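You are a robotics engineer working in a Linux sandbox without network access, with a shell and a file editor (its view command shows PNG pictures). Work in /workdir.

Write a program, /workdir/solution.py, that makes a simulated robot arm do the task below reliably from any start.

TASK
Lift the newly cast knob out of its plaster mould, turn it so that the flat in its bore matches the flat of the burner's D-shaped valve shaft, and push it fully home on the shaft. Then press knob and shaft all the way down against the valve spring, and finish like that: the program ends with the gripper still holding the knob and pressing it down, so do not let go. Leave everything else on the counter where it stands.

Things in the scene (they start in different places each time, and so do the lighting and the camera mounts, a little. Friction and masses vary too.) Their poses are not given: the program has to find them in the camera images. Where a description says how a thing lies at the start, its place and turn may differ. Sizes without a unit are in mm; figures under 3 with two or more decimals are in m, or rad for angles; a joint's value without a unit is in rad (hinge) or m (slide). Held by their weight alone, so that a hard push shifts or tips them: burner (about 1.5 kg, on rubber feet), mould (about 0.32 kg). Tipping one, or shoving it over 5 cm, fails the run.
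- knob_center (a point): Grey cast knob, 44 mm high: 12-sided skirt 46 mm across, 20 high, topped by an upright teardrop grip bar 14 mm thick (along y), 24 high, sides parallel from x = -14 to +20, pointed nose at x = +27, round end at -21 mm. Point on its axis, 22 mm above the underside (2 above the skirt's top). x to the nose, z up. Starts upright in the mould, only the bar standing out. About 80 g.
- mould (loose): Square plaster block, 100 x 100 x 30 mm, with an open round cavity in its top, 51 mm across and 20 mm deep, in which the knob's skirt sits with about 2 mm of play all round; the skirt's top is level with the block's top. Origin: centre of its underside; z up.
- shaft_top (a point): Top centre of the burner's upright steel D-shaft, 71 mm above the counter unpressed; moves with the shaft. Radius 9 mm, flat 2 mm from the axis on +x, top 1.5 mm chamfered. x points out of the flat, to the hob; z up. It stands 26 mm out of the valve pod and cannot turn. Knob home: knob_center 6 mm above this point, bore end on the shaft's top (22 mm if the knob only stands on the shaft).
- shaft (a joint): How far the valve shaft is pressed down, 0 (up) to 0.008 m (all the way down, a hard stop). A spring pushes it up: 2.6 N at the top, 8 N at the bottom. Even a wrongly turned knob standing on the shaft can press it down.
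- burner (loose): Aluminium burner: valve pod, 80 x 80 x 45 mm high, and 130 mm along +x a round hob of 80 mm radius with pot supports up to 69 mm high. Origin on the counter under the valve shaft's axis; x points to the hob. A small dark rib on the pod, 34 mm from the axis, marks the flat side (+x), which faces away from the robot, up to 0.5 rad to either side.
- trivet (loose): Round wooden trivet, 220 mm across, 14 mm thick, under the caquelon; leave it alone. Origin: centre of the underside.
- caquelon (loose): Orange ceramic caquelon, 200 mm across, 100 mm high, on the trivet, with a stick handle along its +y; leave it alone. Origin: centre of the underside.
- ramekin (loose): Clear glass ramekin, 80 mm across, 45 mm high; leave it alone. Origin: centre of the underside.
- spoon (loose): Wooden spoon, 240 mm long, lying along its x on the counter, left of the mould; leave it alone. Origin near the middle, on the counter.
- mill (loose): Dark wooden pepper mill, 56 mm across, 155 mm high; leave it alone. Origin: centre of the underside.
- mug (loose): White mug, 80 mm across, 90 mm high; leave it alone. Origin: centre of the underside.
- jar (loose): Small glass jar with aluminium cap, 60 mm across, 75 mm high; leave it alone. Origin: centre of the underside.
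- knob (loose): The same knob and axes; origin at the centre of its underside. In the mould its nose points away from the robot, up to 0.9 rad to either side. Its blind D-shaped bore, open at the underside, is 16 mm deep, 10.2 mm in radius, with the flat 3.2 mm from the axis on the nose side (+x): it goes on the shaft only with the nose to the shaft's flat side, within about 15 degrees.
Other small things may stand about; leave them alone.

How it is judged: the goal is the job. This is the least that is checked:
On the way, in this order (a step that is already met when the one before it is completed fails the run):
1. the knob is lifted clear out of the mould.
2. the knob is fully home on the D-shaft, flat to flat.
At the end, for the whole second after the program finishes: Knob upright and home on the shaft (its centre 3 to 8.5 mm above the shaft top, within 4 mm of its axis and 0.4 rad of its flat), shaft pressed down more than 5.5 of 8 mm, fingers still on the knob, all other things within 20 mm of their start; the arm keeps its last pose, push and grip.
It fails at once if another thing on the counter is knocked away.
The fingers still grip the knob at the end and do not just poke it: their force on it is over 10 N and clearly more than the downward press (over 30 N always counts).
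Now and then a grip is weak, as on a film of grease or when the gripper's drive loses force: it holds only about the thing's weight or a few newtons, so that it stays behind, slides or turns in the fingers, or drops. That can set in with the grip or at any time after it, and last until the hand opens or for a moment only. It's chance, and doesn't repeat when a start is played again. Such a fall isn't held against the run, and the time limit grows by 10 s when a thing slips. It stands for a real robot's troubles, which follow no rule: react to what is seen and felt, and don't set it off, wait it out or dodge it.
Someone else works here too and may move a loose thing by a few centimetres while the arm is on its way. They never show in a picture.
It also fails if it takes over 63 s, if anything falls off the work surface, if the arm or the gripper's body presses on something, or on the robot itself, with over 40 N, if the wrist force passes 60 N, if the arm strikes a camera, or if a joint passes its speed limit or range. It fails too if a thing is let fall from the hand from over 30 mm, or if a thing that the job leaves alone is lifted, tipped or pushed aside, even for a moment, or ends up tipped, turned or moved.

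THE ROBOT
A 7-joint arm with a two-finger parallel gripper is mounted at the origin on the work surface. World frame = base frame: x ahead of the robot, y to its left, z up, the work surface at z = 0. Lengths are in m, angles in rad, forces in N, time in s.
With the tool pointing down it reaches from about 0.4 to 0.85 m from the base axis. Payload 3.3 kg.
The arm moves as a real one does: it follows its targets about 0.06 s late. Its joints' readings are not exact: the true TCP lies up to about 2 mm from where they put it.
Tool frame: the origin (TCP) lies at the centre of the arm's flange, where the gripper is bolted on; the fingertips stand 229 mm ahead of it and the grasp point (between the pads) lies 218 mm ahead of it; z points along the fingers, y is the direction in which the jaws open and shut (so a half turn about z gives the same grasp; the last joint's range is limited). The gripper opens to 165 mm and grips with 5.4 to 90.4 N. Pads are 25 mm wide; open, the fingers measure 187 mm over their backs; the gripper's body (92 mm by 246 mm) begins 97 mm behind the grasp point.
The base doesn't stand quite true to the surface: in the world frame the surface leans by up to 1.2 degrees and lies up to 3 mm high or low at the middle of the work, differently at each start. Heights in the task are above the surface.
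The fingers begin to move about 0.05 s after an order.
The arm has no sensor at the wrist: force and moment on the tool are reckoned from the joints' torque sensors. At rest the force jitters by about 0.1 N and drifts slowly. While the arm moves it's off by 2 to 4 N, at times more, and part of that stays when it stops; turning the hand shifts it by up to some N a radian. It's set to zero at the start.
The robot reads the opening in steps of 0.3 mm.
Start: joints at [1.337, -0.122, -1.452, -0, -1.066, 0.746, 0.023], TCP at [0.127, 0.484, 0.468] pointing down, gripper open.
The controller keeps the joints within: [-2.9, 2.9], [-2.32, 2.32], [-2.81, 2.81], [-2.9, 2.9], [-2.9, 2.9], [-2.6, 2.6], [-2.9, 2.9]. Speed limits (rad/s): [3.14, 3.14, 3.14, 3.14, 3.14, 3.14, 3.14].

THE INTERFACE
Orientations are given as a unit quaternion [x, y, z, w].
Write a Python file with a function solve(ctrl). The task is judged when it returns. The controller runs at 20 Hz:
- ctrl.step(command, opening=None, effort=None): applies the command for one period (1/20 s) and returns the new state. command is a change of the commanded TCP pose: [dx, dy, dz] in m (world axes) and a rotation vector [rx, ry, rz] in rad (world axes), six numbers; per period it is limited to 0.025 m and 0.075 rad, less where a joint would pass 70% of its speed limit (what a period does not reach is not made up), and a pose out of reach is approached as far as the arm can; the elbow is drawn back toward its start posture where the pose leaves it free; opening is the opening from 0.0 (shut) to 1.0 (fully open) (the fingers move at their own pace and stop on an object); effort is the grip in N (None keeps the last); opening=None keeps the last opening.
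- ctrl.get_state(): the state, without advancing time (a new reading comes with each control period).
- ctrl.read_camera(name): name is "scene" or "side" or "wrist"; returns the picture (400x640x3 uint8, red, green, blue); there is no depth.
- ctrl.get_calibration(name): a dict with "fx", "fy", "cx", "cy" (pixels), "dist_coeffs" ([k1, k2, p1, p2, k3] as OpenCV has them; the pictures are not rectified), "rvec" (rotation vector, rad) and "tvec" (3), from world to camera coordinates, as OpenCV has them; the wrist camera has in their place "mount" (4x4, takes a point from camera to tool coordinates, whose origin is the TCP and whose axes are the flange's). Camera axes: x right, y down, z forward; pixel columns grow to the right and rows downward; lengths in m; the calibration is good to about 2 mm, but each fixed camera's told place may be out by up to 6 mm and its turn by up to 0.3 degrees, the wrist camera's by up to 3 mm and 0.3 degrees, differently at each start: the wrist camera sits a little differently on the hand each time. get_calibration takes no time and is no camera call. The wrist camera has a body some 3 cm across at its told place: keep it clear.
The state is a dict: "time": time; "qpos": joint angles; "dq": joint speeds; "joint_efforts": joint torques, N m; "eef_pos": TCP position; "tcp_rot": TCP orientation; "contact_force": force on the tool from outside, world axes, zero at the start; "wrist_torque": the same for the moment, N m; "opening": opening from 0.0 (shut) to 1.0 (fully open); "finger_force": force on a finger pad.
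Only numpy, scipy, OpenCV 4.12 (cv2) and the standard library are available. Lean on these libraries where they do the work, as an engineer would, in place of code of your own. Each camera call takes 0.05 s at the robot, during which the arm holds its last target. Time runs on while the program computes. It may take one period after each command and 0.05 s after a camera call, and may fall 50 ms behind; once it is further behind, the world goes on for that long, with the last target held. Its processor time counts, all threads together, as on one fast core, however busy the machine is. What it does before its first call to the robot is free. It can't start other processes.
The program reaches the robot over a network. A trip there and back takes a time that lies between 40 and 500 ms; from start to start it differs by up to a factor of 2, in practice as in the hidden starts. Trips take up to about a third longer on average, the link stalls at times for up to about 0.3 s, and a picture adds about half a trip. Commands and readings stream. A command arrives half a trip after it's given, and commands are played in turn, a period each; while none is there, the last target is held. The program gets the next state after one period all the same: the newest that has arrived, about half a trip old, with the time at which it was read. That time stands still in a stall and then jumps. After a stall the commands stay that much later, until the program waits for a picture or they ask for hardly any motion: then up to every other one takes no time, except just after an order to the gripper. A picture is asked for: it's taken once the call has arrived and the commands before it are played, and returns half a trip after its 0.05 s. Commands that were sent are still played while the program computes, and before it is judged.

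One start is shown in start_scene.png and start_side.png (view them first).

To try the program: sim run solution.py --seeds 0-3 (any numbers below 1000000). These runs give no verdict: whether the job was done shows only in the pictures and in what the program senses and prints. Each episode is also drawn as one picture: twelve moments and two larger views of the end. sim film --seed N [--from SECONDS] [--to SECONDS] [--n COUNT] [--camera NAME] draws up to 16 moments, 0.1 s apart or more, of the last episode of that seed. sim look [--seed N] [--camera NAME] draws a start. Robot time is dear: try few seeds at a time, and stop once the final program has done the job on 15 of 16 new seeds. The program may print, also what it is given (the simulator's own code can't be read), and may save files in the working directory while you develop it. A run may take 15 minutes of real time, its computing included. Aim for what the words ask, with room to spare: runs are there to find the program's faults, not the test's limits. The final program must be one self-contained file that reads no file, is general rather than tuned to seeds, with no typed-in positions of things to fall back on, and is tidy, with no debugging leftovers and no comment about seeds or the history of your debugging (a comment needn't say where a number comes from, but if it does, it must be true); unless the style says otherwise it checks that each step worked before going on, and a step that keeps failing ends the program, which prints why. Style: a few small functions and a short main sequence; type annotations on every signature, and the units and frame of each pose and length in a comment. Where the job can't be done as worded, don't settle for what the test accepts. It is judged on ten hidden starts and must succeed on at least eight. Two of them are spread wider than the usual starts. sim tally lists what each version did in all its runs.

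View /workdir/start_scene.png

View /workdir/start_side.png

```bash
cd /workdir; ls -la; sim --help; sim run --help; sim look --help; sim film --help; nproc; python3 -V
```

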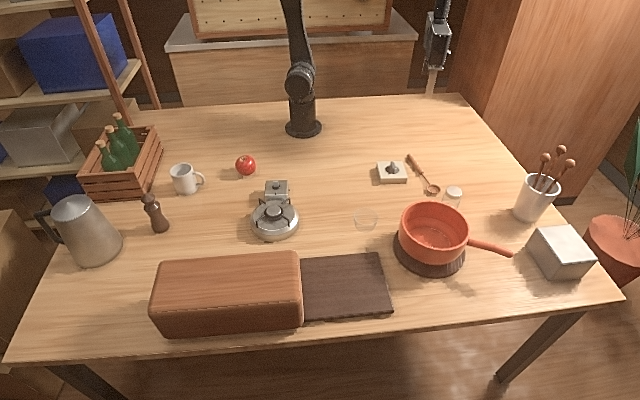

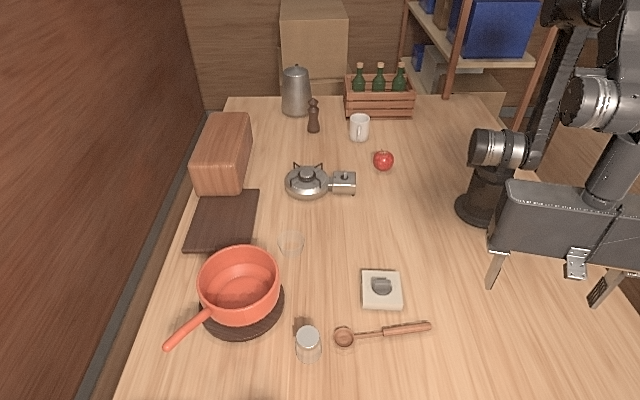

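```text
total 764
drwxr-xr-x  3 agent agent   4096 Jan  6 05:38 .
drwxr-xr-x 23 root  root    4096 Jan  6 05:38 ..
drwxr-xr-x  2 agent agent   4096 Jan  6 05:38 pics
-rw-r--r--  1 agent agent 390030 Jan  1  1970 start_scene.png
-rw-r--r--  1 agent agent 373261 Jan  1  1970 start_side.png
usage: sim [-h] {run,look,film,tally} ...

positional arguments:
  {run,look,film,tally}

options:
  -h, --help            show this help message and exit
usage: sim run [-h] [--seeds SEEDS] [--film] program

positional arguments:
  program

options:
  -h, --help     show this help message and exit
  --seeds SEEDS
  --film
usage: sim look [-h] [--seed SEED] [--camera CAMERA]

options:
  -h, --help       show this help message and exit
  --seed SEED
  --camera CAMERA
usage: sim film [-h] [--seed SEED] [--from START] [--to STOP] [--n N]
                [--camera CAMERA]

options:
  -h, --help       show this help message and exit
  --seed SEED
  --from START
  --to STOP
  --n N
  --camera CAMERA
4
Python 3.13.15
```

```bash
cd /workdir; for s in 1 2 3 4 5 6; do sim look --seed $s --camera scene; sim look --seed $s --camera side; done; sim look --seed 1 --camera wrist; ls pics; sim tally
```

```text
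picture: /workdir/pics/look_1.png
picture: /workdir/pics/look_2.png
picture: /workdir/pics/look_3.png
picture: /workdir/pics/look_4.png
picture: /workdir/pics/look_5.png
picture: /workdir/pics/look_6.png
picture: /workdir/pics/look_7.png
picture: /workdir/pics/look_8.png
picture: /workdir/pics/look_9.png
picture: /workdir/pics/look_10.png
picture: /workdir/pics/look_11.png
picture: /workdir/pics/look_12.png
picture: /workdir/pics/look_13.png
look_1.png
look_10.png
look_11.png
look_12.png
look_13.png
look_2.png
look_3.png
look_4.png
look_5.png
look_6.png
look_7.png
look_8.png
look_9.png
no runs yet
```

```bash
cd /workdir; python3 -c "
import cv2,numpy as np
I=[cv2.imread(f'pics/look_{i}.png') for i in range(1,14)]
print([i.shape for i in I])
cv2.imwrite('m1.png',np.vstack([np.hstack(I[2*k:2*k+2]) for k in range(3)]))
cv2.imwrite('m2.png',np.vstack([np.hstack(I[2*k:2*k+2]) for k in range(3,6)]))
"
```

View /workdir/m1.png

View /workdir/m2.png

View /workdir/pics/look_13.png

```text
[(400, 640, 3), (400, 640, 3), (400, 640, 3), (400, 640, 3), (400, 640, 3), (400, 640, 3), (400, 640, 3), (400, 640, 3), (400, 640, 3), (400, 640, 3), (400, 640, 3), (400, 640, 3), (400, 640, 3)]
```

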